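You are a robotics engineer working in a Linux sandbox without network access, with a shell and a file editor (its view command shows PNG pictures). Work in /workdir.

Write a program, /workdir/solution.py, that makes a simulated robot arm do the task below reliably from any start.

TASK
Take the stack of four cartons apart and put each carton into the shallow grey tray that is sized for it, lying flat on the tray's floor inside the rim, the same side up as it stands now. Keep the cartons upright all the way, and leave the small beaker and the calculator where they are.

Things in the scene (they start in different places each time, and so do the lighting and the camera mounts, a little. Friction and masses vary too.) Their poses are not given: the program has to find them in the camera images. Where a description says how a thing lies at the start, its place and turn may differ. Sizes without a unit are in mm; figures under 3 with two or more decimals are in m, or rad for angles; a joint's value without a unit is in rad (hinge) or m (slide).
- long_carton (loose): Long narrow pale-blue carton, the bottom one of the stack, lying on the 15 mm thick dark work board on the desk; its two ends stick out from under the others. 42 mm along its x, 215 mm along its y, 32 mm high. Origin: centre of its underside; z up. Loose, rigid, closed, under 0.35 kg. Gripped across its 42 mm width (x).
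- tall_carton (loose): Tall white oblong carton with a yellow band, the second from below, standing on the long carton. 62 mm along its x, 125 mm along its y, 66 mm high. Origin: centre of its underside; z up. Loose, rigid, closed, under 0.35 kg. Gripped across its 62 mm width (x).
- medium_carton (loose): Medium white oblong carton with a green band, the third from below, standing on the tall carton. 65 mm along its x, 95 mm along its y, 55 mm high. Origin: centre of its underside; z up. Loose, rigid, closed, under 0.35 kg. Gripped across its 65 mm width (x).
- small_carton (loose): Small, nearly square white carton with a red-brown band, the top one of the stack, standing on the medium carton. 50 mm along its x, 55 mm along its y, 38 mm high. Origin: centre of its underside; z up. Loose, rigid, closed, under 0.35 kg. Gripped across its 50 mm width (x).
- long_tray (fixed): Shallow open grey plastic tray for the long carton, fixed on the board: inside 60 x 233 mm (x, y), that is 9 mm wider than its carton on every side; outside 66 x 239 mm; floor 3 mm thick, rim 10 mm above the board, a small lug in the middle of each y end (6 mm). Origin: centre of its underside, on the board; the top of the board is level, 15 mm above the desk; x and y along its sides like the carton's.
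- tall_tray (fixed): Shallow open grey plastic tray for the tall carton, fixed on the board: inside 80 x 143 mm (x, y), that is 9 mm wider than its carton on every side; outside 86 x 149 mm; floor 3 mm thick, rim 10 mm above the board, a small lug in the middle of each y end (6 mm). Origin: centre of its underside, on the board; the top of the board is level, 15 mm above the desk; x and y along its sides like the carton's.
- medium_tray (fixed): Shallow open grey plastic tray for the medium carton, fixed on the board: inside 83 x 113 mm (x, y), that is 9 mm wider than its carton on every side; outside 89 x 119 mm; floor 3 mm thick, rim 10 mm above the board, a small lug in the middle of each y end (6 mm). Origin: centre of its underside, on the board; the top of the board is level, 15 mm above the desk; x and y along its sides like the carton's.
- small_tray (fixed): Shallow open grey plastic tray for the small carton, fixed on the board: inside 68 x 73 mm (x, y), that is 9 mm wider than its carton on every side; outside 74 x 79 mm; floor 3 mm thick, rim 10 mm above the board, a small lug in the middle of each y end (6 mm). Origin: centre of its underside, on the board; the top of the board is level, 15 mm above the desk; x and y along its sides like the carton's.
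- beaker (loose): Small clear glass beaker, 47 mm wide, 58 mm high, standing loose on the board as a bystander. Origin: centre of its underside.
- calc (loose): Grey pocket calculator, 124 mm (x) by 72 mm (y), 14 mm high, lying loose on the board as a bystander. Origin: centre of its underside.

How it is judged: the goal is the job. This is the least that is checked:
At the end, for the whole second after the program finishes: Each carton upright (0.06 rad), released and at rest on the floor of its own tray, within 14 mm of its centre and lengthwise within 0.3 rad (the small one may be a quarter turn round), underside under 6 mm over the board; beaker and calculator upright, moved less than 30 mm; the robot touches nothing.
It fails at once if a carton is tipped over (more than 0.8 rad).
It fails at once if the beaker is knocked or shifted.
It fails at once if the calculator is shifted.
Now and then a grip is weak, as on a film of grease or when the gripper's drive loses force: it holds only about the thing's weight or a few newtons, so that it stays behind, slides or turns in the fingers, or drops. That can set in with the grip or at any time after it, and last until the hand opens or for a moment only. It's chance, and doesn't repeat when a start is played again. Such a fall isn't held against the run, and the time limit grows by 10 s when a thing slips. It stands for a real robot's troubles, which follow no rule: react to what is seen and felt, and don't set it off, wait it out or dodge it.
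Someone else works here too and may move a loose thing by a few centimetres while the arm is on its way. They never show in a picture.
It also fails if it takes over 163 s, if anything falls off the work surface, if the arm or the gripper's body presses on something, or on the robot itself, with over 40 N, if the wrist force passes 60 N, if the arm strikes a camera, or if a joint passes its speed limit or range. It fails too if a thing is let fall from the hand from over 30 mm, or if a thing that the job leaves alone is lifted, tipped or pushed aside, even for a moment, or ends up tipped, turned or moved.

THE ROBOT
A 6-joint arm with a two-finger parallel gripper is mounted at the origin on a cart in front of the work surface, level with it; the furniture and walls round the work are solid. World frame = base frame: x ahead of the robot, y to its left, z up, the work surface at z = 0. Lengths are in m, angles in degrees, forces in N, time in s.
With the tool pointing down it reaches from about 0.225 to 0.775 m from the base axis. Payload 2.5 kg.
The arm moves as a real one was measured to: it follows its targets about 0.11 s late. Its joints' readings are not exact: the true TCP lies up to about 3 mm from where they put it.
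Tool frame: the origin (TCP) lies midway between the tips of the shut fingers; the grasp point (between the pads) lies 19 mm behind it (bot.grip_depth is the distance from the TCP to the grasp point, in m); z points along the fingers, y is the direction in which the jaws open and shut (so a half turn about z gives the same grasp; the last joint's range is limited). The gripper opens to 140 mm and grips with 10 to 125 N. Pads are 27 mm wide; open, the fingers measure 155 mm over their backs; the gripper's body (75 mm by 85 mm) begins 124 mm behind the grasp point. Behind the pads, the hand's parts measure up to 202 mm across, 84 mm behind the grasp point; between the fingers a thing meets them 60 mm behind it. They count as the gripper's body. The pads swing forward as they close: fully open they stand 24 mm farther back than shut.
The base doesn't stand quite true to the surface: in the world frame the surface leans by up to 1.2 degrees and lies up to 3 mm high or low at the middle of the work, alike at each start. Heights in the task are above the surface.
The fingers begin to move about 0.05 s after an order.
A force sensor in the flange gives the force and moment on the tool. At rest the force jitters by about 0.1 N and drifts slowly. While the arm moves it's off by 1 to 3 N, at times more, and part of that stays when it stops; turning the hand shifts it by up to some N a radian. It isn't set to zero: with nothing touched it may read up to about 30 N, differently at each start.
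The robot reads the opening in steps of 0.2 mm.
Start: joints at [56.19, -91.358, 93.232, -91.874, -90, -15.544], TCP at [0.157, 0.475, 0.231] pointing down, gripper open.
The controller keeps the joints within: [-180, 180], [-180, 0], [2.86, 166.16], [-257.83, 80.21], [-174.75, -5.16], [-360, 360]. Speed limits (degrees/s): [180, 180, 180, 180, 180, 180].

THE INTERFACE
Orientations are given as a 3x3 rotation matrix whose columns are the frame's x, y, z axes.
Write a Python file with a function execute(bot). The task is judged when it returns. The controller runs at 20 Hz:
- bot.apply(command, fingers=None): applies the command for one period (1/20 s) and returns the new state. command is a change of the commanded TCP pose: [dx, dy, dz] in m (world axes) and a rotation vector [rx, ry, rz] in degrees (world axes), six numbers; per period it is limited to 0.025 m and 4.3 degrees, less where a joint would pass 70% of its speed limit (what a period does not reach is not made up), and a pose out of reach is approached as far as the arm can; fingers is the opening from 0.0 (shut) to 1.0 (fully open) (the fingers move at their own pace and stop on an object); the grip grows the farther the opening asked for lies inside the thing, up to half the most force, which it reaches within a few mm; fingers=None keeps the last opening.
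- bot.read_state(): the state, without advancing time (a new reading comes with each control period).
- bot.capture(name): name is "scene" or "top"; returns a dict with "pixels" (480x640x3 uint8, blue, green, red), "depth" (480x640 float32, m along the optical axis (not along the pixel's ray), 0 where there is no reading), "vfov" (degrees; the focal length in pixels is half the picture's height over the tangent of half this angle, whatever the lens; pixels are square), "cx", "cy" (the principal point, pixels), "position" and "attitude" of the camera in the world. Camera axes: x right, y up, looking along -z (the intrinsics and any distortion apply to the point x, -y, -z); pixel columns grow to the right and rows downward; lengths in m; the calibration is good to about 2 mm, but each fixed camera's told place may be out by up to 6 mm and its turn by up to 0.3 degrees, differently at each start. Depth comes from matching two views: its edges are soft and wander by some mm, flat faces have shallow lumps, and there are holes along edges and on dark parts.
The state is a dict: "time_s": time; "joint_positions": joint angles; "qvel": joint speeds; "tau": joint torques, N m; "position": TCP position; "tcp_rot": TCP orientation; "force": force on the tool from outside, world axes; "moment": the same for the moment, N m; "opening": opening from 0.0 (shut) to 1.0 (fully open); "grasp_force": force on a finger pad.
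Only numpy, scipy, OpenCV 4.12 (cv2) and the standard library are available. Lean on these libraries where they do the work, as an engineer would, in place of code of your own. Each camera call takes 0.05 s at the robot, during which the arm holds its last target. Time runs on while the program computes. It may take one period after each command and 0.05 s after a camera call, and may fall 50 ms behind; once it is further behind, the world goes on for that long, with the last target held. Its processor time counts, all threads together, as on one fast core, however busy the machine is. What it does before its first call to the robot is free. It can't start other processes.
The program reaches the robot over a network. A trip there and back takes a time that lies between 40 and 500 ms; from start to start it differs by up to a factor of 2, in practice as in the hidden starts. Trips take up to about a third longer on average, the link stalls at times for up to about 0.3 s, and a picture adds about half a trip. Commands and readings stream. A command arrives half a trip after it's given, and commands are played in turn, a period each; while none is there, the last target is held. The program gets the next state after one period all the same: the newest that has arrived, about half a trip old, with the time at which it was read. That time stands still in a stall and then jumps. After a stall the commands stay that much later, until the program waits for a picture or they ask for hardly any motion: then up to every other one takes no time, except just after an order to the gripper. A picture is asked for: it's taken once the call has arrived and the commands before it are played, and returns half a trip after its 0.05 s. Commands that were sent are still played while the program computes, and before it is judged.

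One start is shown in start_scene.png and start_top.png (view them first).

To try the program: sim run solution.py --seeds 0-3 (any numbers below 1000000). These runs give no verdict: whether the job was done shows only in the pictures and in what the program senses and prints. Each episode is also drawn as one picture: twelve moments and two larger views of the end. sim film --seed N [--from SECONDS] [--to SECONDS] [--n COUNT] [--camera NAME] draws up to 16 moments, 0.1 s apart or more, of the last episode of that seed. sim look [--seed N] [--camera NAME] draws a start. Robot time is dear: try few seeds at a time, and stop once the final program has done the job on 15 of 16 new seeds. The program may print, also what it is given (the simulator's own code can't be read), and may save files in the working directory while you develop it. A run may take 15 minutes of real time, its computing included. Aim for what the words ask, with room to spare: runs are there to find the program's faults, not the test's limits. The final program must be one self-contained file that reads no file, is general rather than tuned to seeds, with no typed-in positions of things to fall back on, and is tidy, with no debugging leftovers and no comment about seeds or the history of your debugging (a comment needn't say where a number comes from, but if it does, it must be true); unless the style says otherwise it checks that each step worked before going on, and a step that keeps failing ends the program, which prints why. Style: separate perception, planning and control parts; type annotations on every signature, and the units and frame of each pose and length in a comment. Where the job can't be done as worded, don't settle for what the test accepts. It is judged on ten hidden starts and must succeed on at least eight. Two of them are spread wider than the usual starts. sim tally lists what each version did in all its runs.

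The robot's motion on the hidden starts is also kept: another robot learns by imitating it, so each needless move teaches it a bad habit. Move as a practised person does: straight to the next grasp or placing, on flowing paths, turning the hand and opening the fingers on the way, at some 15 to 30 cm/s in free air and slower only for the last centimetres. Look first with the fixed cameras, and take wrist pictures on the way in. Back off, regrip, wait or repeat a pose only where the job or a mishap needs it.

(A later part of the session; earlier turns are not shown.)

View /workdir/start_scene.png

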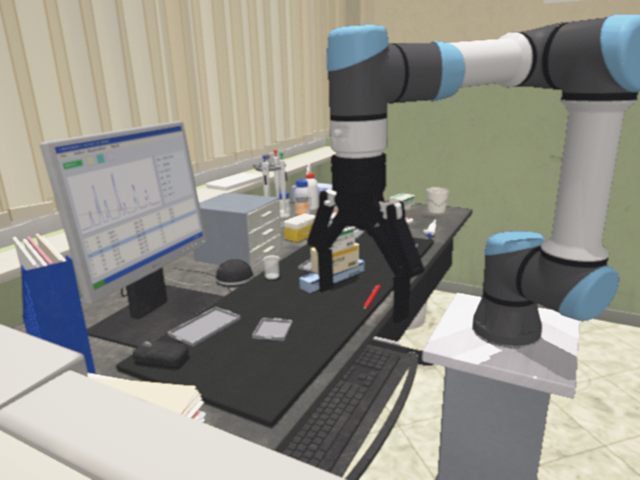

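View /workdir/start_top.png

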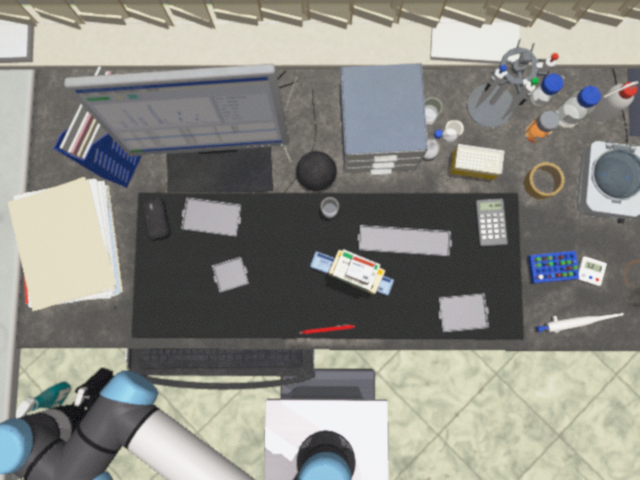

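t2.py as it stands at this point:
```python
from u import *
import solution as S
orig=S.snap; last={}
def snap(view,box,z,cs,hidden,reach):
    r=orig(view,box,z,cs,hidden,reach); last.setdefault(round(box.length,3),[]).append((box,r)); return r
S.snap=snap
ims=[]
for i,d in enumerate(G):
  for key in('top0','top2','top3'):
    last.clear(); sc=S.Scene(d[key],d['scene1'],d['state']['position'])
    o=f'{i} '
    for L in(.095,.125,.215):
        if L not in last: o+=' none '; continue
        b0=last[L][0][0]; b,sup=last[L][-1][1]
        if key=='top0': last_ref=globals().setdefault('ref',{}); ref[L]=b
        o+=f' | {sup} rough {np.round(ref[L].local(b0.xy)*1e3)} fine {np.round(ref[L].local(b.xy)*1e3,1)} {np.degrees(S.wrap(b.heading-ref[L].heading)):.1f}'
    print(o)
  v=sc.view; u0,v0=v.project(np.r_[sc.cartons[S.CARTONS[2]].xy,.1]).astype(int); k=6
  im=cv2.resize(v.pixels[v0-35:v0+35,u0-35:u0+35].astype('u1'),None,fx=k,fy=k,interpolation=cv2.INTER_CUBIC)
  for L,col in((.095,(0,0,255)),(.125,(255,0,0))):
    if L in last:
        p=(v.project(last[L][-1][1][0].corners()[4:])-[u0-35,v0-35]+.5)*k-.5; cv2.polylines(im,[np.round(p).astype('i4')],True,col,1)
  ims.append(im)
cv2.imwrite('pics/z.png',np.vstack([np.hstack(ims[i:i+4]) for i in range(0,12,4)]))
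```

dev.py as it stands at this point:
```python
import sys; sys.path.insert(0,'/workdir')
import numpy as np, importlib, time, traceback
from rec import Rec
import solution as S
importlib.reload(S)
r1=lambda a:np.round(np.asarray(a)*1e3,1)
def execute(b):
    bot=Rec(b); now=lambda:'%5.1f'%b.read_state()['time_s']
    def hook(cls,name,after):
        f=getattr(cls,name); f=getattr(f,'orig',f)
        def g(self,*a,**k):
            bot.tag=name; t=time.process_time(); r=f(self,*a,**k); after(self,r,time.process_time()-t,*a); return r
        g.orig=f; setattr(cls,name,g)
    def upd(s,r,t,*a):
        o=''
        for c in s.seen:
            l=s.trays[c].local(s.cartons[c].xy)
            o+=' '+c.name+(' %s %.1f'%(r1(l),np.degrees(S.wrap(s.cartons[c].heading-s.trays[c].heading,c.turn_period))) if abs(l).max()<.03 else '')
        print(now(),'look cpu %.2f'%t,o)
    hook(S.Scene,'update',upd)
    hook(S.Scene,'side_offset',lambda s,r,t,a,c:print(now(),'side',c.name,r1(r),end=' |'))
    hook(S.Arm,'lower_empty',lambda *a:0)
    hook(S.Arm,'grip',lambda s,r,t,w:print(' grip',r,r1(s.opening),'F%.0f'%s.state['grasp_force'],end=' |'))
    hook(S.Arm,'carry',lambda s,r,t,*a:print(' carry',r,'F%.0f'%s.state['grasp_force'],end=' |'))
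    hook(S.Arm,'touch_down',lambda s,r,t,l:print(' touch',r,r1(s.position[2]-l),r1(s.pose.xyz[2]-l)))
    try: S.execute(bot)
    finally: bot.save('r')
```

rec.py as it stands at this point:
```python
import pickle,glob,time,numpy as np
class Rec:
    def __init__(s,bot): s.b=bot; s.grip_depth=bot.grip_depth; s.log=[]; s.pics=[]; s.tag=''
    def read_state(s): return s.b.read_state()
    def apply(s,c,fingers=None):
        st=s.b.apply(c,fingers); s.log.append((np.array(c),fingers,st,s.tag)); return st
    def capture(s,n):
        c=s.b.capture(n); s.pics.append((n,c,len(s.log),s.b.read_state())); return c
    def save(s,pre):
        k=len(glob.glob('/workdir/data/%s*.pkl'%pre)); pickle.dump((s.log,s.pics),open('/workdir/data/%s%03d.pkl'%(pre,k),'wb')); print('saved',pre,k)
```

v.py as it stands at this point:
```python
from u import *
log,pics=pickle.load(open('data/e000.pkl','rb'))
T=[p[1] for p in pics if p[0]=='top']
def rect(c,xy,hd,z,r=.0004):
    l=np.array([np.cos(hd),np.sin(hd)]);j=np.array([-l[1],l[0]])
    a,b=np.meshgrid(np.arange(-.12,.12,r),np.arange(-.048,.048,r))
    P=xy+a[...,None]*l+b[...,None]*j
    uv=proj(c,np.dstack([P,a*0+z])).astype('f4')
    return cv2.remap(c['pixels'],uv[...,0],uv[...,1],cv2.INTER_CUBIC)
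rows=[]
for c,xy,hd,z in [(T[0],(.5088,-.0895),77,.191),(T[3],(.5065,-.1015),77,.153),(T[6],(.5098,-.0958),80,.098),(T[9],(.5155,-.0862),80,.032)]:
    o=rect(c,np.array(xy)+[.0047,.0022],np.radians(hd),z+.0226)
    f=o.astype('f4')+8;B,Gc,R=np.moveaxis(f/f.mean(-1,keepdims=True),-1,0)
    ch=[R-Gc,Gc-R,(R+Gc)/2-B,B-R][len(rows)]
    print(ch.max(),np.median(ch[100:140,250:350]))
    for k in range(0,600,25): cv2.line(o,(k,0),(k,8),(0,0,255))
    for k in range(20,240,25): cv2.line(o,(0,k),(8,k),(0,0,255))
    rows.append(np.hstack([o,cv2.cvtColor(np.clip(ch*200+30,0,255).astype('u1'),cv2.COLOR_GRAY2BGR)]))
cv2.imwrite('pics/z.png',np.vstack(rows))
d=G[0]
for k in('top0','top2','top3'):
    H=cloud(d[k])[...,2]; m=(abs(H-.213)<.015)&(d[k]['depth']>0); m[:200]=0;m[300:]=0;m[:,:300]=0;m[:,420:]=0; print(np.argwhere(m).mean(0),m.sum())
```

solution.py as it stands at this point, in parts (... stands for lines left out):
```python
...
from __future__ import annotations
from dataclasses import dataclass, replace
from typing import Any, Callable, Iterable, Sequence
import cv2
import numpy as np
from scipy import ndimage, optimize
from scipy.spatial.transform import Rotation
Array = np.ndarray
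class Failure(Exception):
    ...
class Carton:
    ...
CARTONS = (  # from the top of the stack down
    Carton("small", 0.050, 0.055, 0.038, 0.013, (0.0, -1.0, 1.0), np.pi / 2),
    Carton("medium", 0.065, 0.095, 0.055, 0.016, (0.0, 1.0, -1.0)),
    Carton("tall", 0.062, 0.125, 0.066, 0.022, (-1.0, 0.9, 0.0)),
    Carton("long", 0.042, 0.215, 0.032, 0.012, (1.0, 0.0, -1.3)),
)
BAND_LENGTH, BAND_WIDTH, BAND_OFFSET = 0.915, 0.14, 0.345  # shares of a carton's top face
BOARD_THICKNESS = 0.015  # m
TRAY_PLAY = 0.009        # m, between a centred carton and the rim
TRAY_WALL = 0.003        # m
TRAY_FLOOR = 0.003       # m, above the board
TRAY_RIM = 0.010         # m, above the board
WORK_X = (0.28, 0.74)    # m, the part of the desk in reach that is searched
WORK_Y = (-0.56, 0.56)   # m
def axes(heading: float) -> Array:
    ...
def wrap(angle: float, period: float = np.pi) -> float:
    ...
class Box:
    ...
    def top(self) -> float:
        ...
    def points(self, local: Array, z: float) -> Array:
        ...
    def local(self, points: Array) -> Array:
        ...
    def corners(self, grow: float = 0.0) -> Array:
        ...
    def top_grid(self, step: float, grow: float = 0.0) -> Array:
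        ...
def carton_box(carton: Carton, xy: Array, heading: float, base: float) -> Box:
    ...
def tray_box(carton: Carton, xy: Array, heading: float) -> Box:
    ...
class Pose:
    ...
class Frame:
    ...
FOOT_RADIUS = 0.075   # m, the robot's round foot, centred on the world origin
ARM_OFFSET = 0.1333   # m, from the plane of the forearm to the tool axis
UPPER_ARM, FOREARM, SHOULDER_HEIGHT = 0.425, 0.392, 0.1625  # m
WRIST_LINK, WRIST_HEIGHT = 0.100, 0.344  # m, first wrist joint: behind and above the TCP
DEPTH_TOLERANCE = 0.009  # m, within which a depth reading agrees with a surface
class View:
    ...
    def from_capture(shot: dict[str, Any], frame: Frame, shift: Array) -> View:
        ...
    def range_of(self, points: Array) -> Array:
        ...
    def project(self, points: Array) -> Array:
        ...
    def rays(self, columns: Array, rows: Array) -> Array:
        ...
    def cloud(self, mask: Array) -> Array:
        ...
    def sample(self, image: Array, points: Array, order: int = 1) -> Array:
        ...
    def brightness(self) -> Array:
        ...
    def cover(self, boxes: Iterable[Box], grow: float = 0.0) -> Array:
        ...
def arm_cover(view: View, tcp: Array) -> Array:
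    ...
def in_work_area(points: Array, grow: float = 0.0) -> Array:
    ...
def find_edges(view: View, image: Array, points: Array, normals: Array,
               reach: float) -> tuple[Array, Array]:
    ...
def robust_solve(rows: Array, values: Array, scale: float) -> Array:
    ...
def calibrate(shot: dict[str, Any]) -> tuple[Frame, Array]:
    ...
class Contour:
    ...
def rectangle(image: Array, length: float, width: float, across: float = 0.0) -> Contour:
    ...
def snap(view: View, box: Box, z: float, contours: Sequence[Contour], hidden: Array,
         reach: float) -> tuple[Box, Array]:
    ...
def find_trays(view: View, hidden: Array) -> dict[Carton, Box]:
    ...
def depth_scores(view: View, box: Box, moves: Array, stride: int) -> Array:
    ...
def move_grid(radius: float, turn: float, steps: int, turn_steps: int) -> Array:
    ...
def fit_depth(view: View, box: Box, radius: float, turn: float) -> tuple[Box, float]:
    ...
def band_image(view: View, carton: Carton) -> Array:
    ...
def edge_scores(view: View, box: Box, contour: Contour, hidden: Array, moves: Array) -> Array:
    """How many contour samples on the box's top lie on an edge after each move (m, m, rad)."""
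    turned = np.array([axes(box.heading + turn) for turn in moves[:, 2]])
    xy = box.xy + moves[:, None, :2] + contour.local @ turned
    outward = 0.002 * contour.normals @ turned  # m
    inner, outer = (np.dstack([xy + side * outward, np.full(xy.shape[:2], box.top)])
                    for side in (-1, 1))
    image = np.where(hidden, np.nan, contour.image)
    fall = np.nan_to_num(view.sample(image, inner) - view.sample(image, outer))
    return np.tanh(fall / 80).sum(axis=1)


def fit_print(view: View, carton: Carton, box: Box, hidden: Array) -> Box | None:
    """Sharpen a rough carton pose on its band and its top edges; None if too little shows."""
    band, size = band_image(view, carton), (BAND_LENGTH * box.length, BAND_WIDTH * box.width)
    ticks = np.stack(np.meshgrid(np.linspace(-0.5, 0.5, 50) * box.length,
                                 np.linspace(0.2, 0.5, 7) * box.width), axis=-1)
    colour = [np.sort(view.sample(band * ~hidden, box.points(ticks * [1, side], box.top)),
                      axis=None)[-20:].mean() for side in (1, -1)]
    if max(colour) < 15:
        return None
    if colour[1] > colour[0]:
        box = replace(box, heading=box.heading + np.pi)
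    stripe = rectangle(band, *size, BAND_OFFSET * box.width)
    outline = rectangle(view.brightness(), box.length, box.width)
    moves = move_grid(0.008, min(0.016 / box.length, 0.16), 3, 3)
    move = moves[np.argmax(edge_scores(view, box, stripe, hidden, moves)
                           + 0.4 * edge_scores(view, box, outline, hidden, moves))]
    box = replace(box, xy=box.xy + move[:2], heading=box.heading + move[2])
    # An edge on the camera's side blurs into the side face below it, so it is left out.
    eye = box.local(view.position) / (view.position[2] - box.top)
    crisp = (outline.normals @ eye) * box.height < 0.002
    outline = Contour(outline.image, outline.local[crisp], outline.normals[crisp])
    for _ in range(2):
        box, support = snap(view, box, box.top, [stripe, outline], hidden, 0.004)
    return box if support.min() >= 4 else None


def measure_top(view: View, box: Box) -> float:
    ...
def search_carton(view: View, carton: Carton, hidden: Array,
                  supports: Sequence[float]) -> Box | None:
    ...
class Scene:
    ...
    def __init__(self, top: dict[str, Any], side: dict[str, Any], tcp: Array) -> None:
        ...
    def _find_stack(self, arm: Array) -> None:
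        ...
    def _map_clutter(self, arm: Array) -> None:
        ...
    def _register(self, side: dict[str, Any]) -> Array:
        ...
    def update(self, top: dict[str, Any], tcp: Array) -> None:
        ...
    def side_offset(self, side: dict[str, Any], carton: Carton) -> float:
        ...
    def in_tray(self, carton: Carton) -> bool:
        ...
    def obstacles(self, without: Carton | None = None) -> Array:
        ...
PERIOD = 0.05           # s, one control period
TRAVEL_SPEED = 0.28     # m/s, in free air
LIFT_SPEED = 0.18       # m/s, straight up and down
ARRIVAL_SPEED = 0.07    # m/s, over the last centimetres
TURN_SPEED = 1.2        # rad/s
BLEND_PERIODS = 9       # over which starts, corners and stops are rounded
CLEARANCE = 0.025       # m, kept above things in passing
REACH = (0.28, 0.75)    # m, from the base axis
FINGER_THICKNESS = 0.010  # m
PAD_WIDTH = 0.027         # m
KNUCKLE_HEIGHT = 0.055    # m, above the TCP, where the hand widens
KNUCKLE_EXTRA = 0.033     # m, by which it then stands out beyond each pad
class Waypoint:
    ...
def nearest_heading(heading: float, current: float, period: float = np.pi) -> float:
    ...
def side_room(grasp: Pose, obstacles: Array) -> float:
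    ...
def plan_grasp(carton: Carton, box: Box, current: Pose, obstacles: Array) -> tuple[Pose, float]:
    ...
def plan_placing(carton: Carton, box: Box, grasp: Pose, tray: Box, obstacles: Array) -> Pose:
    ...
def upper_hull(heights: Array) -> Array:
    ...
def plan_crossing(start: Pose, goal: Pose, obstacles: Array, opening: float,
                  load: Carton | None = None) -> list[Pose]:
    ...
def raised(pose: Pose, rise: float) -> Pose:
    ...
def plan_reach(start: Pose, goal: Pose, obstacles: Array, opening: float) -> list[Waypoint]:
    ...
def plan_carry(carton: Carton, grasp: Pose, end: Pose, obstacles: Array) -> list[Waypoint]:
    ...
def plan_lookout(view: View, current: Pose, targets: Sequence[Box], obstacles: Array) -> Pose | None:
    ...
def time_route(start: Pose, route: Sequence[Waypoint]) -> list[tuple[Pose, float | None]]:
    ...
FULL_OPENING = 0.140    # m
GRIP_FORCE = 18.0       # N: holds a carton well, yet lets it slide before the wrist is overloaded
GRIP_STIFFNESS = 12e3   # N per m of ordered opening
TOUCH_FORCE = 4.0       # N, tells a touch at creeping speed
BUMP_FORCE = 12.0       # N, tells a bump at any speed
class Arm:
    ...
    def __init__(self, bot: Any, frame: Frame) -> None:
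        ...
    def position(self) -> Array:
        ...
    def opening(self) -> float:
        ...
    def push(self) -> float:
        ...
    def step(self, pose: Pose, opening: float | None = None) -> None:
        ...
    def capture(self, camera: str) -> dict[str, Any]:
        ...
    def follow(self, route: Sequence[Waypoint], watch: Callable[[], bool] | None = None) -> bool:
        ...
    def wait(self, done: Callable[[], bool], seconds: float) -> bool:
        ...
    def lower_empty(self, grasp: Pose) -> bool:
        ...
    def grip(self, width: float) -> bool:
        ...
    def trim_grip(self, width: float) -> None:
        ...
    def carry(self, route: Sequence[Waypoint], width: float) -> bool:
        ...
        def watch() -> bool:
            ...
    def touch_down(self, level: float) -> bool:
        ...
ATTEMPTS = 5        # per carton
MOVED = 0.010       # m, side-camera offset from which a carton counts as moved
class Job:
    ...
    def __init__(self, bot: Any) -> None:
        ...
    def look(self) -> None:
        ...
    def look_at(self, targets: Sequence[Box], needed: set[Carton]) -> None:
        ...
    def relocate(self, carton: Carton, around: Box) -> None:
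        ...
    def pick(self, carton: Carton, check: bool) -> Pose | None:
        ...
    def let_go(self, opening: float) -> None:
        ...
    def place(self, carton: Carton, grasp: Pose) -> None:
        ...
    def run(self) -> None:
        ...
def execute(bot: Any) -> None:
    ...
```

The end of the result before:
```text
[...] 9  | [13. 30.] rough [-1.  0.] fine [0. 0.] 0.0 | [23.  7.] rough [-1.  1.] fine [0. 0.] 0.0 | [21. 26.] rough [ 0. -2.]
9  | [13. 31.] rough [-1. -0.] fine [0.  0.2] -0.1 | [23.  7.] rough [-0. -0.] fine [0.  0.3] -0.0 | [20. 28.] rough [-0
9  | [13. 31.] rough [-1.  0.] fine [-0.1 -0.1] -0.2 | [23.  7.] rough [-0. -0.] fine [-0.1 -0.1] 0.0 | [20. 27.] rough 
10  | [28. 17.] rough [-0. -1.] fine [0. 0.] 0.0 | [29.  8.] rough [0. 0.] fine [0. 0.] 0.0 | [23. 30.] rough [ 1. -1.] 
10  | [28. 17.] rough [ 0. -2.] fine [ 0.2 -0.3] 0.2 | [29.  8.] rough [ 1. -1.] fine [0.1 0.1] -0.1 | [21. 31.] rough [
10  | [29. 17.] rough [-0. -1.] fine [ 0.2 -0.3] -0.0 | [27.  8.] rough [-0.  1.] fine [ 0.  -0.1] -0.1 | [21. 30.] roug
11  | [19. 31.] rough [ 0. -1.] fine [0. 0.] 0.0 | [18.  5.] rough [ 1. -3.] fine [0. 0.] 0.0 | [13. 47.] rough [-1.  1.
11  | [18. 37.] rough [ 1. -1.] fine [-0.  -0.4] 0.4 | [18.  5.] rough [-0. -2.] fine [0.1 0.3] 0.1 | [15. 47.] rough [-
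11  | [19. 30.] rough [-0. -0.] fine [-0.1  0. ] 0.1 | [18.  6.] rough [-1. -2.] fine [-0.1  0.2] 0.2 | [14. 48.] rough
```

```bash
cd /workdir; python3 - <<'E'
s=open('solution.py').read()
a=s.index("    moves = move_grid(0.008, min(0.016 / box.length, 0.16)"); b=s.index("    for _ in range(2):\n        box, support")
s=s[:a]+'''    # An edge on the camera's side blurs into the side face below it, so it hardly counts.
    eye = box.local(view.position) / (view.position[2] - box.top)
    crisp = (outline.normals @ eye) * box.height < 0.002
    moves = move_grid(0.008, min(0.016 / box.length, 0.16), 3, 3)
    scores = (edge_scores(view, box, stripe, hidden, moves).sum(axis=1)
              + edge_scores(view, box, outline, hidden, moves) @ np.where(crisp, 0.4, 0.12))
    move = moves[scores.argmax()]
    box = replace(box, xy=box.xy + move[:2], heading=box.heading + move[2])
    outline = Contour(outline.image, outline.local[crisp], outline.normals[crisp])
'''+s[b:]
s=s.replace("return np.tanh(fall / 80).sum(axis=1)","return np.tanh(fall / 80)").replace('''"""How many contour samples on the box's top lie on an edge after each move (m, m, rad)."""''','''"""How well (-1..1) each contour sample on the box's top meets an edge, per move (m, m, rad)."""''')
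open('solution.py','w').write(s)
E
OMP_NUM_THREADS=1 python3 t2.py | cut -d'|' -f1,3 | head -18;  sim run dev.py --seeds 2-7 | grep -v drawn
```

```text
0  | [ 1. 13.] rough [-3.  2.] fine [0. 0.] 0.0 
0  | [5. 8.] rough [-4. -1.] fine [-5.1 -2.6] 2.7 
0  | [ 1. 13.] rough [-3.  2.] fine [0.6 0.1] -0.1 
1  | [22.  7.] rough [-2. -1.] fine [0. 0.] 0.0 
1  | [22.  7.] rough [-1.  1.] fine [0.  0.1] -0.1 
1  | [21.  7.] rough [-1. -1.] fine [-0.1  0.2] 0.1 
2  | [22.  6.] rough [ 1. -1.] fine [0. 0.] 0.0 
2  | [22.  6.] rough [-0. -0.] fine [-0.1  0.2] -0.1 
2  | [19.  6.] rough [ 2. -1.] fine [0.  0.2] 0.1 
3  | [17.  4.] rough [ 0. -1.] fine [0. 0.] 0.0 
3  | [16.  6.] rough [-0. -1.] fine [-0.3  0.2] 0.1 
3  | [17.  5.] rough [-0.  2.] fine [-0.2  0. ] 0.0 
4  | [20.  6.] rough [-0. -3.] fine [0. 0.] 0.0 
4  | [20.  6.] rough [ 0. -3.] fine [0.3 0.3] -0.0 
4  | [20.  7.] rough [1. 0.] fine [-0.1 -0.2] -0.2 
5  | [9. 8.] rough [-2.  2.] fine [0. 0.] 0.0 
5  | [9. 8.] rough [-2.  8.] fine [-2.  6.] -6.7 
5  | [8. 7.] rough [ 3. -2.] fine [ 0.8 -2.2] 2.3 
seed 2: ran (34.73 s, 0.75 s of it while the program computed)
  peaks (forces smoothed over 0.04 s; joint_speed as a share of its limit): {'wrist_N': 22.48, 'joint_speed': 0.27}
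  printed:
      3.7 side small 2.8 | grip True 49.5 F13 | carry True F17 | touch True -0.6 -1.7
      9.0 look cpu 0.13  long medium tall
     11.6 side medium 2.8 | grip True 64.6 F17 | carry True F17 | touch True -0.3 -1.6
     16.7 look cpu 0.02 
     19.0 side tall 2.8 | grip True 61.8 F19 | carry True F19 | touch True 1.4 0.0
     24.2 look cpu 0.11  long small [3.7 1.1] -1.3 medium [0.5 1.2] -0.4
     27.2 side long 2.8 | grip True 41.5 F11 | carry True F16 | touch True 0.7 -0.4
     31.6 look cpu 0.07  small [3.8 1.1] -1.2 medium [0.6 1.2] -0.4
     33.3 look cpu 0.13  long [-0.7  1.2] -0.1 small [3.7 1.1] -1.1 medium [0.5 1.1] -0.4 tall [-0.1  2.1] 0.4
    all four cartons are seen in their trays
    saved r 4
seed 3: ran (37.59 s, 0.93 s of it while the program computed)
  peaks (forces smoothed over 0.04 s; joint_speed as a share of its limit): {'wrist_N': 21.43, 'joint_speed': 0.55}
  printed:
      4.3 side small 4.5 | grip True 49.5 F13 | carry True F17 | touch True -0.6 -1.9
     10.0 look cpu 0.14  long medium tall
     12.5 side medium 4.0 | grip True 64.6 F17 | carry True F17 | touch True 1.4 0.0
     17.9 look cpu 0.11  long small [ 0.6 -1.6] -2.1 tall
     20.6 side tall 2.0 | grip True 61.6 F17 | carry True F17 | touch True 1.3 0.0
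     25.8 look cpu 0.06  small [ 0.5 -1.5] -2.0 medium [3.3 0.3] 0.0
     28.3 side long 0.0 | grip True 41.5 F12 | carry True F16 | touch True -1.3 -2.6
     34.1 look cpu 0.12  tall [ 2.7 -0.4] -0.2 small [ 0.5 -1.6] -1.7 medium [3.4 0.4] 0.1
     36.0 look cpu 0.16  long [-4.1 -1. ] -0.3 tall [ 2.8 -0.4] -0.2 small [ 0.5 -1.5] -2.0 medium [3.3 0.4] 0.0
    all four cartons are seen in their trays
    saved r 3
seed 4: stopped at 16.63 s: the force at the wrist passed 60 N (16.63 s, 0.53 s of it while the program computed)
  peaks (forces smoothed over 0.04 s; joint_speed as a share of its limit): {'wrist_N': 60.34, 'joint_speed': 0.49}
  printed:
      4.7 side small 5.7 | grip True 49.5 F13 | carry True F17 | touch True -0.0 -1.3
      9.9 look cpu 0.02 
     12.1 side medium 2.8 | grip True 64.6 F18 |saved r 2
seed 5: ran (47.0 s, 0.91 s of it while the program computed)
  peaks (forces smoothed over 0.04 s; joint_speed as a share of its limit): {'wrist_N': 27.68, 'joint_speed': 0.28}
  printed:
      4.4 side small 2.0 | grip True 49.5 F13 | carry True F17 | touch True -0.3 -1.5
     11.2 look cpu 0.13  tall long medium
     14.6 side medium 2.0 | grip True 64.6 F17 | carry False F0 |the medium carton slipped from the fingers
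     20.4 look cpu 0.20  small [-2.4  2.1] -0.2 tall long medium
     22.2 side medium 2.0 | grip True 64.6 F17 | carry True F17 | touch True 0.3 -1.0
     27.5 look cpu 0.03  small [-2.5  2.1] -0.3
     29.8 side tall 4.5 | grip True 61.8 F21 | carry True F21 | touch True 0.2 -0.6
     35.5 look cpu 0.08  long medium [0.9 0.2] -0.4
     38.5 side long 2.0 | grip True 41.5 F12 | carry True F16 | touch True -0.0 -1.4
     43.5 look cpu 0.11  small [-2.6  2.1] -0.1 tall [-1.1  1.4] -1.8 medium [0.8 0.3] -0.4
     45.5 look cpu 0.14  small [-2.4  2.1] -0.2 tall [-1.1  1.4] -1.8 long [ 0.4 -0.5] -0.2 medium [0.8 0.2] -0.3
    all four cartons are seen in their trays
    saved r 5
seed 6: ran (33.52 s, 0.68 s of it while the program computed)
  peaks (forces smoothed over 0.04 s; joint_speed as a share of its limit): {'wrist_N': 24.18, 'joint_speed': 0.39}
  printed:
      3.8 side small 4.5 | grip True 49.5 F13 | carry True F17 | touch True -0.6 -1.7
      8.8 look cpu 0.13  long tall medium
     11.0 side medium 2.8 | grip True 64.6 F16 | carry True F16 | touch True -0.0 -1.3
     15.7 look cpu 0.04  small [-0.6  0.2] 1.2
     17.8 side tall 2.0 | grip True 61.6 F17 | carry True F17 | touch True -0.4 -1.7
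     23.2 look cpu 0.10  long medium [ 0.5 -0. ] -0.5 small [-0.8  0.1] 1.4
     25.6 side long 2.0 | grip True 41.5 F12 | carry True F16 | touch True 0.8 -0.2
     30.3 look cpu 0.10  tall [-0.6 -0.5] 0.0 medium [ 0.5 -0. ] -0.5 small [-0.7  0.1] 1.2
     32.1 look cpu 0.18  long [-0.2  0.8] 0.0 tall [-0.6 -0.2] 0.1 medium [0.4 0. ] -0.4 small [-0.8  0.1] 0.9
    all four cartons are seen in their trays
    saved r 6
seed 7: stopped at 25.31 s: the force at the wrist passed 60 N (25.31 s, 0.53 s of it while the program computed)
  peaks (forces smoothed over 0.04 s; joint_speed as a share of its limit): {'wrist_N': 60.46, 'joint_speed': 0.53}
  printed:
      4.3 side small 4.5 | grip True 49.5 F13 | carry True F17 | touch True -0.1 -1.4
      9.7 look cpu 0.12  long tall medium
     12.3 side medium 4.0 | grip True 64.6 F16 | carry True F16 | touch True 1.0 0.0
     18.2 look cpu 0.11  long small [ 0.4 -2.9] -1.5 tall
     21.2 side tall 2.8 | grip True 61.6 F17 | carry True F19 | touch True 35.3 2.2
    saved r 7
6 run
```

```bash
cd /workdir; cat > tail.py <<'E'
import pickle,sys,numpy as np
np.set_printoptions(precision=1,suppress=True,linewidth=200)
log,pics=pickle.load(open('data/r%03d.pkl'%int(sys.argv[1]),'rb'))
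cmd=np.array([0.1567135 , 0.47481071, 0.23119296])+np.cumsum([l[0][:3] for l in log],0);F0=log[0][2]['force'];M0=log[0][2]['moment']
for i,l in enumerate(log):
    s=l[2]
    if float(sys.argv[2])<=s['time_s']<=float(sys.argv[3]) and i%int(sys.argv[4])==0: print(l[3][:5],'%.2f'%s['time_s'],cmd[i]*1e3,s['position']*1e3,s['force']-F0,(s['moment']-M0)*10,l[1] and round(l[1]*140,1),round(s['opening']*140,1),round(s['grasp_force'],1))
E
python3 tail.py 2 13.2 17 2; echo; python3 tail.py 7 22.2 26 2;echo; python3 tail.py 5 15.8 18.6 2; sim film --seed 4 --from 13.6 --to 16.7 --n 12; sim film --seed 7 --from 22.5 --to 25.3 --n 12
```

```text
grip 13.22 [495.3  12.8 129. ] [495.1  12.8 143.7] [ 5.4 -1.4 -0.1] [-1.1 -1.2  0.9] 64.0 125.0 0.0
grip 13.34 [495.3  12.8 129. ] [495.1  12.8 134.4] [ 4.5 -1.2  0.4] [-0.9 -1.1  0.8] None 125.0 0.0
grip 13.44 [495.3  12.8 129. ] [495.2  12.8 130.7] [ 5.2 -1.3  0.1] [-0.9 -0.9  0.9] None 125.0 0.0
grip 13.54 [495.3  12.8 129. ] [495.2  12.8 129.3] [ 5.1 -1.7 -0.4] [-1.  -0.9  0.8] None 125.0 0.0
grip 13.64 [495.3  12.8 129. ] [495.2  12.8 129. ] [ 5.2 -1.3 -0.1] [-1.  -1.2  0.9] None 115.0 0.0
grip 13.74 [495.3  12.8 129. ] [495.3  12.8 129. ] [ 5.4 -1.5 -0.1] [-1.  -1.2  0.8] None 90.1 0.0
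grip 13.83 [495.3  12.8 129. ] [495.3  12.8 129. ] [ 4.3 -2.1  1. ] [-0.1 -2.4  1.1] None 67.2 1.0
grip 13.93 [495.3  12.8 129. ] [495.4  12.9 129.2] [ 5.3 -0.5  2.6] [ 1.9 -1.6  1.2] None 64.6 17.9
carry 14.04 [495.3  12.8 129.9] [495.4  12.9 129.2] [ 5.1 -0.7 -0.8] [-0.7 -0.8  0.9] None 64.6 15.8
carry 14.14 [495.2  12.8 135.5] [495.3  12.8 129. ] [ 5.  -1.5 -0. ] [-1.5 -0.5  0.9] None 64.7 10.8
carry 14.24 [495.1  12.7 147.9] [495.2  12.8 129. ] [ 4.9 -1.8  0. ] [-1.8 -0.6  0.9] None 64.9 2.9
carry 14.31 [494.5  11.2 163.9] [495.2  12.8 129. ] [ 4.9 -1.5  0.2] [-1.7 -0.5  0.9] None 64.9 2.8
carry 14.43 [492.2   2.8 175.7] [495.2  12.8 129.2] [ 5.1 -1.6 -0.3] [-1.4 -0.4  0.9] None 64.9 2.8
carry 14.49 [487.4 -15.9 179.9] [495.1  12.8 130. ] [ 4.6 -1.5 -0.5] [-1.2 -0.7  1. ] None 64.9 2.7
carry 14.62 [480.8 -41.5 178.9] [495.   12.8 136.9] [ 5.1 -1.4 -0.4] [-1.1 -0.9  0.9] 63.1 64.9 2.3
carry 14.72 [473.9 -68.4 175.9] [494.9  12.5 150.4] [ 5.1 -1.5 -1.3] [-0.7 -1.   1. ] None 64.9 2.0
carry 14.83 [467.1 -94.8 170.7] [494.1   9.  166.1] [ 5.2 -0.7 -0.1] [ 0.6 -1.7  0.9] None 64.4 8.4
carry 14.93 [ 460.5 -120.8  163.1] [491.6  -0.8 175.3] [ 6.1 -0.6 -0.1] [ 0.9 -1.8  0.8] None 64.2 9.0
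carry 15.04 [ 454.  -146.6  154.3] [485.6 -24.  179. ] [ 5.2 -1.4 -0.1] [ 0.  -1.3  0.9] None 63.7 16.8
carry 15.12 [ 447.4 -172.3  145.4] [480.8 -42.9 178.3] [ 5.2 -0.5 -0.8] [-0.7 -1.2  0.8] None 63.7 17.1
carry 15.23 [ 440.9 -198.1  136.6] [472.9 -73.8 174.6] [ 5.1 -2.4 -0.7] [-1.1 -0.9  0.8] None 63.7 17.1
carry 15.32 [ 434.4 -223.8  127.7] [466.7 -97.9 169.5] [ 5.2 -2.  -1.2] [-1.1 -0.9  0.8] None 63.7 17.1
carry 15.41 [ 427.8 -249.5  118.8] [ 461.2 -119.6  163.2] [ 4.7 -2.  -0.5] [-1.  -0.8  0.8] None 63.7 17.1
carry 15.53 [ 421.3 -275.3  109.9] [ 453.  -151.8  152.4] [ 4.6 -2.  -1.3] [-1.  -1.   0.8] None 63.7 17.1
carry 15.64 [ 414.7 -301.   101.1] [ 445.9 -179.6  142.9] [ 4.5 -2.  -0.3] [-1.1 -0.9  0.7] None 63.7 17.1
carry 15.73 [ 408.2 -326.7   92.2] [ 439.9 -203.3  134.8] [ 4.1 -2.5 -1.3] [-1.  -0.8  0.6] None 63.7 17.1
carry 15.82 [ 402.2 -350.4   82.6] [ 433.9 -226.8  126.6] [ 3.3 -1.8 -1.6] [-1.  -0.6  0.6] None 63.7 17.1
carry 15.90 [ 398.  -367.    70.7] [ 429.  -246.1  120. ] [ 3.5 -2.  -0.6] [-0.8 -0.6  0.6] None 63.7 17.1
carry 15.98 [ 396.4 -374.    57.2] [ 423.5 -267.5  112.6] [ 3.  -2.2 -1.8] [-0.9 -0.4  0.5] None 63.7 17.1
carry 16.12 [ 396.2 -375.1   45.5] [ 414.3 -304.   100. ] [ 3.3 -1.4 -1.7] [-0.8 -0.5  0.5] None 63.7 17.1
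carry 16.23 [ 396.3 -375.1   38. ] [ 407.8 -329.3   91. ] [ 2.4 -1.1 -0.6] [-1.4 -0.3  0.6] None 63.7 17.1
carry 16.31 [ 396.3 -375.    34.2] [ 403.4 -345.6   84.2] [ 3.  -1.8 -0.7] [-0.8 -0.3  0.5] None 63.7 17.1
carry 16.44 [ 396.3 -375.    33.1] [ 398.7 -365.3   70.8] [ 5.3 -2.6  4.2] [-1.7 -7.3 -0.3] None 63.7 17.5

lower 22.30 [518.6  20.4  69.5] [518.1  20.2  90. ] [-4.   0.9 -0. ] [0.  1.5 0.8] None 122.0 0.0
grip 22.39 [518.6  20.4  69.5] [518.2  20.3  81.2] [-3.6  1.1  0. ] [-0.1  1.3  0.8] None 122.0 0.0
grip 22.50 [518.6  20.4  69.5] [518.4  20.3  74.1] [-3.8  1.1 -0.2] [0.1 1.4 0.8] None 122.0 0.0
grip 22.58 [518.6  20.4  69.5] [518.4  20.4  71.1] [-4.1  2.1 -0.3] [0.2 1.6 0.7] None 122.0 0.0
grip 22.68 [518.6  20.4  69.5] [518.5  20.4  69.8] [-3.5  2.   0.2] [0.3 1.4 0.7] None 122.0 0.0
grip 22.79 [518.6  20.4  69.5] [518.5  20.4  69.5] [-3.6  2.2  0. ] [0.2 1.3 0.7] None 97.6 0.0
grip 22.89 [518.6  20.4  69.5] [518.6  20.4  69.5] [-3.4  2.5 -0.1] [0.1 1.2 0.7] None 72.5 0.0
grip 22.99 [518.6  20.4  69.5] [518.7  20.4  69.6] [-3.8  2.4  2.3] [2.1 2.  1.2] None 61.6 17.3
carry 23.09 [518.6  20.4  69.6] [518.7  20.4  69.6] [-3.5  2.9  2.3] [2.5 1.4 1.1] None 61.6 17.3
carry 23.18 [518.5  20.3  72.4] [518.7  20.4  69.6] [-3.1  2.7  1.6] [2.7 0.7 0.7] None 61.6 17.1
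carry 23.27 [518.3  20.3  81.4] [518.7  20.4  69.6] [-3.   2.5  1.8] [2.6 0.8 0.7] None 61.6 17.1
carry 23.40 [518.   20.3  96.5] [518.7  20.4  69.6] [-3.6  2.4  1.6] [2.6 0.8 0.7] None 61.6 17.1
carry 23.50 [518.3  22.7 112.4] [518.6  20.4  69.7] [-3.3  1.9 -1.9] [0.9 0.2 0.7] None 61.6 17.1
carry 23.60 [520.8  32.7 122.6] [518.3  20.4  71.4] [-3.   2.  -2.7] [1.  0.4 0.8] None 61.6 16.7
carry 23.68 [525.9  52.1 125.4] [518.1  20.4  76.5] [-3.1  1.5 -3. ] [1.  0.4 0.8] None 61.6 15.6
carry 23.80 [532.6  76.7 124.2] [517.9  20.5  90.8] [-4.1  1.1 -2.6] [-1.2  2.3  1. ] None 61.4 12.7
carry 23.90 [539.5 102.2 122.2] [518.2  22.  106.1] [-4.6  1.3 -3.6] [-0.7  2.6  0.7] None 61.4 10.4
carry 23.98 [546.4 127.7 119.5] [519.7  27.5 116.6] [-4.1 -0.1 -1.6] [-2.6  2.2  0.9] None 61.4 10.4
carry 24.09 [553.3 153.2 115.6] [524.   43.4 123.6] [-3.4 -0.3 -1.4] [-2.1  1.9  0.7] None 61.4 10.4
carry 24.19 [560.3 178.7 110.7] [529.8  65.4 124.5] [-2.1  0.4 -1.9] [-0.7  1.4  0.8] None 61.3 12.0
carry 24.30 [567.2 204.2 105.5] [537.   92.3 122.8] [-2.   0.7 -0.3] [-0.   1.3  0.9] None 61.1 13.6
carry 24.40 [574.2 229.7 100.2] [543.9 117.7 120.4] [-2.2  0.9 -2. ] [-0.1  1.   0.6] None 61.1 13.6
carry 24.50 [580.8 253.9  94.3] [550.8 143.2 117. ] [-1.9  1.6 -1.9] [0.1 1.  0.6] 60.4 61.1 13.6
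carry 24.59 [585.8 271.6  85.2] [557.2 166.6 112.9] [-1.5  0.8 -2.8] [0.  0.9 0.6] None 61.1 13.6
carry 24.70 [588.2 279.7  72.6] [564.7 194.2 107.4] [-1.9 -0.2 -1.9] [-0.1  0.8  0.5] None 61.1 13.6
carry 24.77 [588.9 281.2  60.3] [569.9 213.3 103.4] [-1.2  0.6 -1.5] [-0.1  0.8  0.3] None 61.1 13.6
carry 24.88 [589.  281.2  51.8] [577.3 240.4  97.4] [-0.3  0.6 -1.6] [1.1 0.  0. ] None 60.9 16.2
carry 25.00 [589.1 281.2  47.3] [583.9 264.3  88.4] [ 0.2  0.9 -2.6] [ 2.1 -0.1  0.1] None 60.9 16.2
carry 25.09 [589.2 281.2  45.6] [587.3 275.2  78.6] [-10.3  -8.5  31.1] [-24.6  33.5   2.8] None 61.1 19.4

grip 15.82 [531.4  96.8 129.9] [531.2  96.8 142.4] [-0.4 -1.1 -0.2] [-0.3  0.9 -0.2] None 125.0 0.0
grip 15.93 [531.4  96.8 129.9] [531.2  96.8 135. ] [-1.3 -0.9  0.2] [-0.6  1.2 -0.3] None 125.0 0.0
grip 16.02 [531.4  96.8 129.9] [531.3  96.8 131.7] [-0.6 -1.4 -0.1] [-0.7  1.1 -0.1] None 125.0 0.0
grip 16.12 [531.4  96.8 129.9] [531.3  96.8 130.2] [-0.8 -1.   0.2] [-0.5  0.8 -0.2] None 124.2 0.0
grip 16.23 [531.4  96.8 129.9] [531.3  96.8 130. ] [-0.6 -1.4 -0.2] [-0.6  0.8 -0. ] None 98.4 0.0
grip 16.32 [531.4  96.8 129.9] [531.3  96.8 129.9] [-0.7 -1.5 -0.2] [-0.6  0.8 -0.1] None 75.5 0.0
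grip 16.43 [531.4  96.8 129.9] [531.4  96.8 130.1] [-0.8 -1.4  1.8] [-0.6  2.1  0.2] None 64.6 16.7
carry 16.52 [531.4  96.8 130.1] [531.4  96.8 130.1] [-0.8 -1.1  2. ] [-0.5  2.   0.3] None 64.6 16.7
carry 16.63 [531.3  96.8 132.9] [531.4  96.8 130.1] [-1.  -0.9  1.1] [-0.5  0.6 -0.2] None 64.6 16.1
carry 16.72 [531.2  96.8 141.9] [531.4  96.8 130. ] [-0.5 -0.9  0.1] [-0.6 -0.3 -0.1] None 64.9 3.6
carry 16.81 [531.2  96.8 156.9] [531.4  96.8 130. ] [-0.3 -1.5  0.4] [-0.7 -0.1 -0.1] None 64.9 2.9
carry 16.93 [534.5  99.1 171.8] [531.4  96.8 130. ] [-0.3 -1.1  0.2] [-0.7 -0.2 -0.1] None 64.9 2.8
carry 17.02 [546.1 106.7 180.2] [531.3  96.8 130.4] [-0.7 -0.9 -0.4] [-0.8  0.1 -0. ] None 64.9 2.8
carry 17.13 [565.4 120.3 181.9] [531.1  96.8 134.5] [-0.5 -1.1 -0.6] [-0.8  0.3 -0.1] None 64.9 2.5
carry 17.23 [586.5 137.7 180.3] [531.   96.8 143.3] [-0.2 -0.7 -1.6] [-0.1  0.6 -0.2] None 64.9 2.0
carry 17.30 [604.4 157.1 175.4] [531.3  97.  153.8] [-1.2 -1.3  0.5] [-0.7  2.2 -0.3] None 64.9 2.3
carry 17.43 [616.7 178.  165.3] [536.4 100.2 171.3] [-2.5 -1.7  1.3] [-1.5  3.1 -0.4] None 64.1 0.0
carry 17.52 [622.5 200.  150.9] [548.5 108.1 179.6] [-2.  -2.5  1.9] [-2.   2.5 -0.1] None 64.1 0.0
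carry 17.63 [622.5 200.  150.9] [568.7 122.7 181.7] [-1.4 -2.1  0.5] [-1.4  1.1 -0.1] None 63.1 0.0
carry 17.73 [622.5 200.  150.9] [588.7 139.9 179.8] [-0.1 -1.2  0.4] [-1.2  0.6 -0.3] None 63.1 0.0
carry 17.78 [622.5 200.  150.9] [597.7 149.4 177.4] [-0.1 -1.  -0.2] [-1.2 -0.  -0.3] None 63.1 0.0
carry 17.93 [622.5 200.  150.9] [616.2 178.7 164.2] [ 0.3 -2.1  0.2] [-0.8 -0.2 -0.5] None 63.1 0.0
carry 18.02 [622.5 200.  150.9] [621.  195.5 153.3] [-0.5  1.  -0.6] [ 2.1  0.8 -0.5] None 75.0 0.0
carry 18.11 [622.5 200.  151.1] [622.  199.2 151.1] [-0.7 -1.5 -0.2] [-0.4  1.2 -0.4] None 88.8 0.0
carry 18.23 [622.5 200.  153.9] [622.4 200.  150.9] [-1.8 -2.   0.6] [-1.1  1.7 -0.6] None 89.0 0.0
carry 18.32 [622.4 200.  162.9] [622.5 200.  150.9] [-1.8 -2.   0.2] [-1.   1.7 -0.6] None 89.0 0.0
carry 18.43 [620.6 199.9 177.1] [622.5 200.  150.9] [-1.8 -1.9  0.6] [-1.   1.8 -0.6] None 89.0 0.0
carry 18.50 [611.7 199.8 189.2] [622.5 200.  150.9] [-1.8 -1.8  0.5] [-0.9  1.6 -0.6] None 89.0 0.0
picture: /workdir/pics/part_0_4.png
picture: /workdir/pics/part_1_7.png
```

View /workdir/pics/part_0_4.png

View /workdir/pics/part_1_7.png

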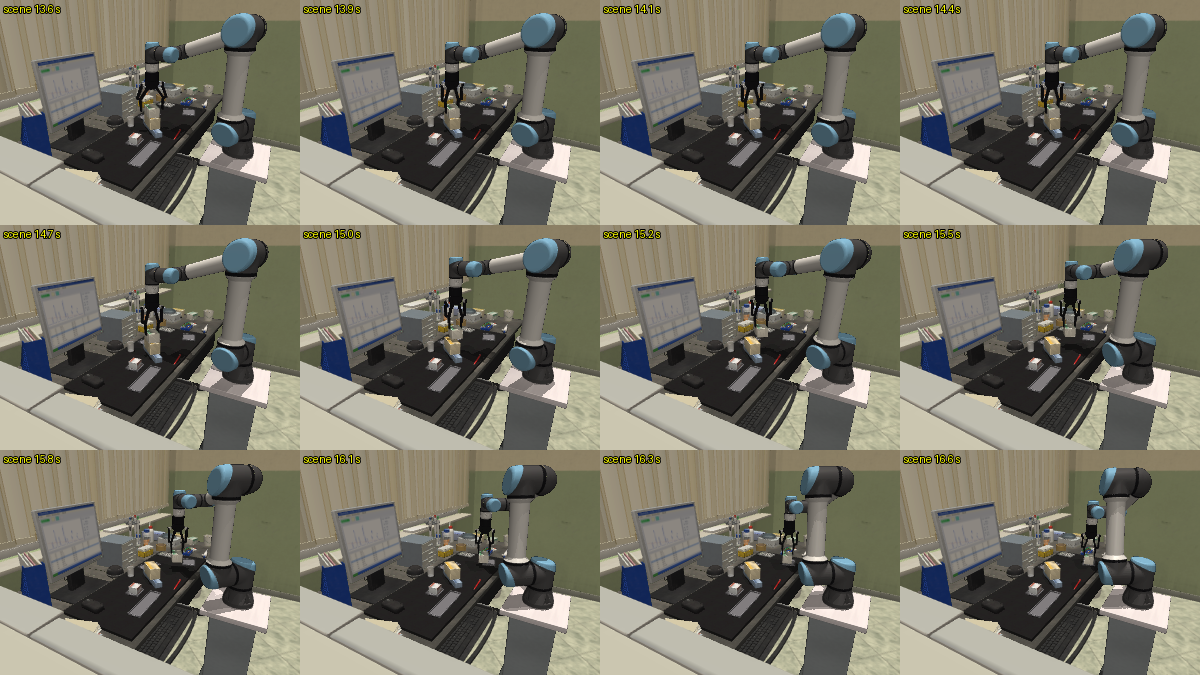

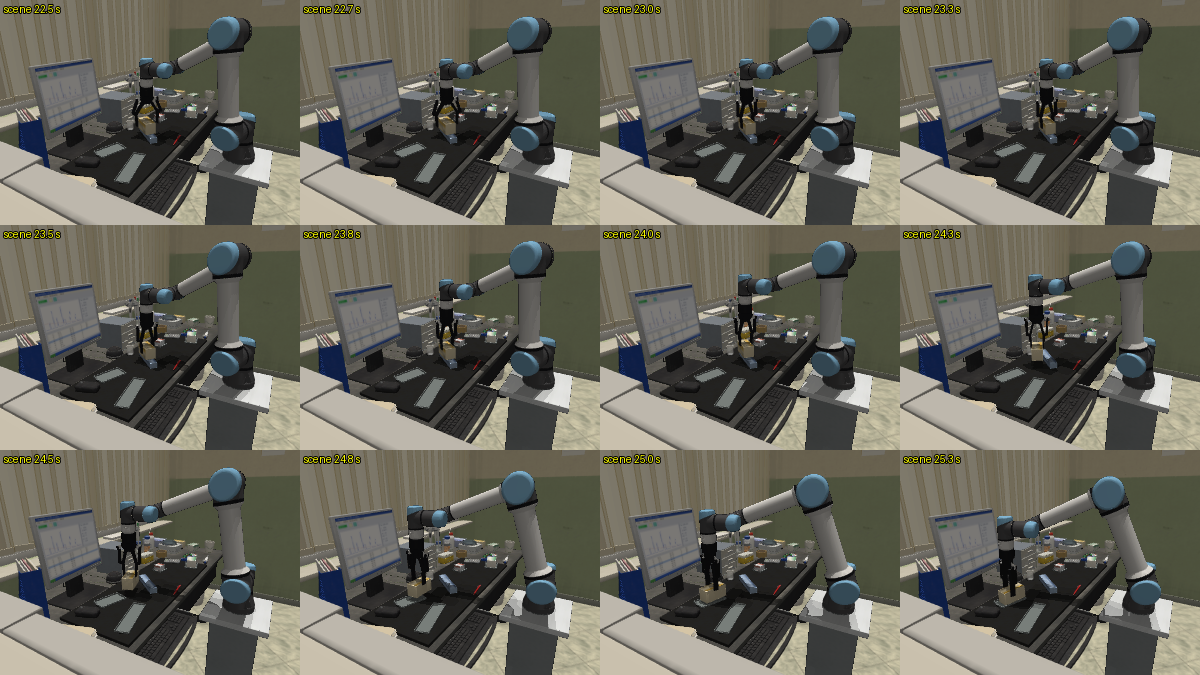

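```bash
cd /workdir; cat > exp2.py <<'E'
import sys; sys.path.insert(0,'/workdir')
import numpy as np
import solution as S
from rec import Rec
def execute(b):
    bot=Rec(b)
    S.Arm.trim_grip=lambda s,w:None
    job=S.Job(bot); arm=job.arm
    for c in S.CARTONS:
        g=job.pick(c,False); job.place(c,g)
        p=arm.pose; ov=c.height-c.tip_height
        arm.follow([S.Waypoint(S.raised(p,ov-.007),.1)]); arm.wait(lambda:False,.4)
        arm.step(arm.pose,c.width-.00125); arm.wait(lambda:False,.8); arm.rest_force=arm.state['force'][2]-0
        print(c.name,end=' '); last=1
        for i in range(160):
            lo=max(arm.position[2]-.006,p.xyz[2]+.001) if arm.push<25 else arm.pose.xyz[2]
            arm.step(S.raised(arm.pose,-np.clip(arm.pose.xyz[2]-lo,0,.0004 if i<14 else .0007)))
            s=arm.position[2]-p.xyz[2]
            if last-s>.002 or i%20==0: last=s; print('%.0f:g%.1f/f%.0f'%(s*1e3,arm.state['grasp_force'],arm.push),end=' ')
            if s<.004 or (arm.push>25 and i>50): break
        print(); job.let_go(c.width+.02)
    bot.save('e')
E
sim run exp2.py --seeds 6 | grep -v drawn
cat > v.py <<'E'
import pickle,numpy as np
for k in (0,1,3,4,6):
    log,_=pickle.load(open('data/r%03d.pkl'%k,'rb')); seg=[]
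    for i,l in enumerate(log):
        if l[3]=='carry' and log[i-1][3]!='carry':
            j=i
            while log[j][3]=='carry': j+=1
            g=np.array([x[2]['grasp_force'] for x in log[i-2:j]]); tr=any(x[1] for x in log[i:j])
            print(k,g[:4].round(1),g[2:18].min().round(1),g[2:18].max().round(1),'late',g[-20:].min().round(2),g[-20:].max().round(2),tr)
E
python3 v.py
```

```text
seed 6: ran (49.85 s, 0.57 s of it while the program computed)
  peaks (forces smoothed over 0.04 s; joint_speed as a share of its limit): {'wrist_N': 35.82, 'joint_speed': 0.39}
  printed:
    small 18:g12.7/f-0 16:g15.6/f27 15:g15.9/f28 12:g16.7/f26 10:g17.3/f25 10:g17.3/f25 
    medium 32:g12.6/f0 30:g14.8/f23 28:g15.6/f24 26:g16.9/f29 25:g17.6/f33 
    tall 37:g12.6/f-0 35:g14.9/f21 33:g15.9/f22 30:g16.9/f24 28:g18.1/f26 26:g19.0/f27 26:g19.2/f29 
    long 13:g12.6/f-0 11:g15.2/f25 10:g15.8/f30 8:g16.2/f24 6:g17.1/f27 5:g17.9/f31 
    saved e 1
1 run
0 [12.6 12.7 12.7 12.7] 12.6 12.7 late 14.48 16.09 True
0 [ 7.6 12.7 12.8 12.8] 12.8 12.8 late 16.88 16.88 True
0 [ 8.8 14.  14.1 14.1] 14.1 14.2 late 14.24 14.28 False
0 [8.8 8.9 8.9 8.9] 8.5 8.9 late 14.92 14.93 True
1 [9.8 9.9 9.9 9.9] 9.9 9.9 late 15.51 15.51 True
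1 [14.1 14.2 14.2 14.2] 14.2 14.3 late 14.29 14.29 False
1 [13.9 14.2 14.2 14.2] 14.2 14.3 late 14.32 14.33 False
1 [9. 9. 9. 9.] 8.7 9.0 late 14.96 14.97 True
3 [13.2 13.3 13.3 13.3] 13.2 13.3 late 16.8 16.81 True
3 [16.7 17.  17.  17. ] 17.0 17.1 late 17.09 17.09 False
3 [16.4 17.1 17.1 17.1] 17.1 17.3 late 17.23 17.24 False
3 [11.4 12.3 12.3 12.3] 12.1 12.3 late 16.19 16.21 True
4 [13.  13.1 13.1 13.1] 13.1 13.1 late 16.83 16.83 True
4 [16.8 16.9 16.9 16.9] 16.9 16.9 late 16.91 16.92 False
4 [18.4 18.7 18.7 18.7] 18.6 18.7 late 18.7 18.71 False
4 [ 4.2 11.3 12.2 12.2] 12.0 12.2 late 16.05 16.17 True
6 [ 7.5 13.1 13.1 13.1] 13.1 13.1 late 16.84 16.84 True
6 [ 9.4 16.  16.  16. ] 16.0 16.1 late 16.1 16.12 False
6 [17.  17.1 17.1 17.1] 17.1 17.2 late 17.23 17.24 False
6 [ 9.8 12.1 12.1 12.1] 12.0 12.1 late 16.21 16.23 True
```

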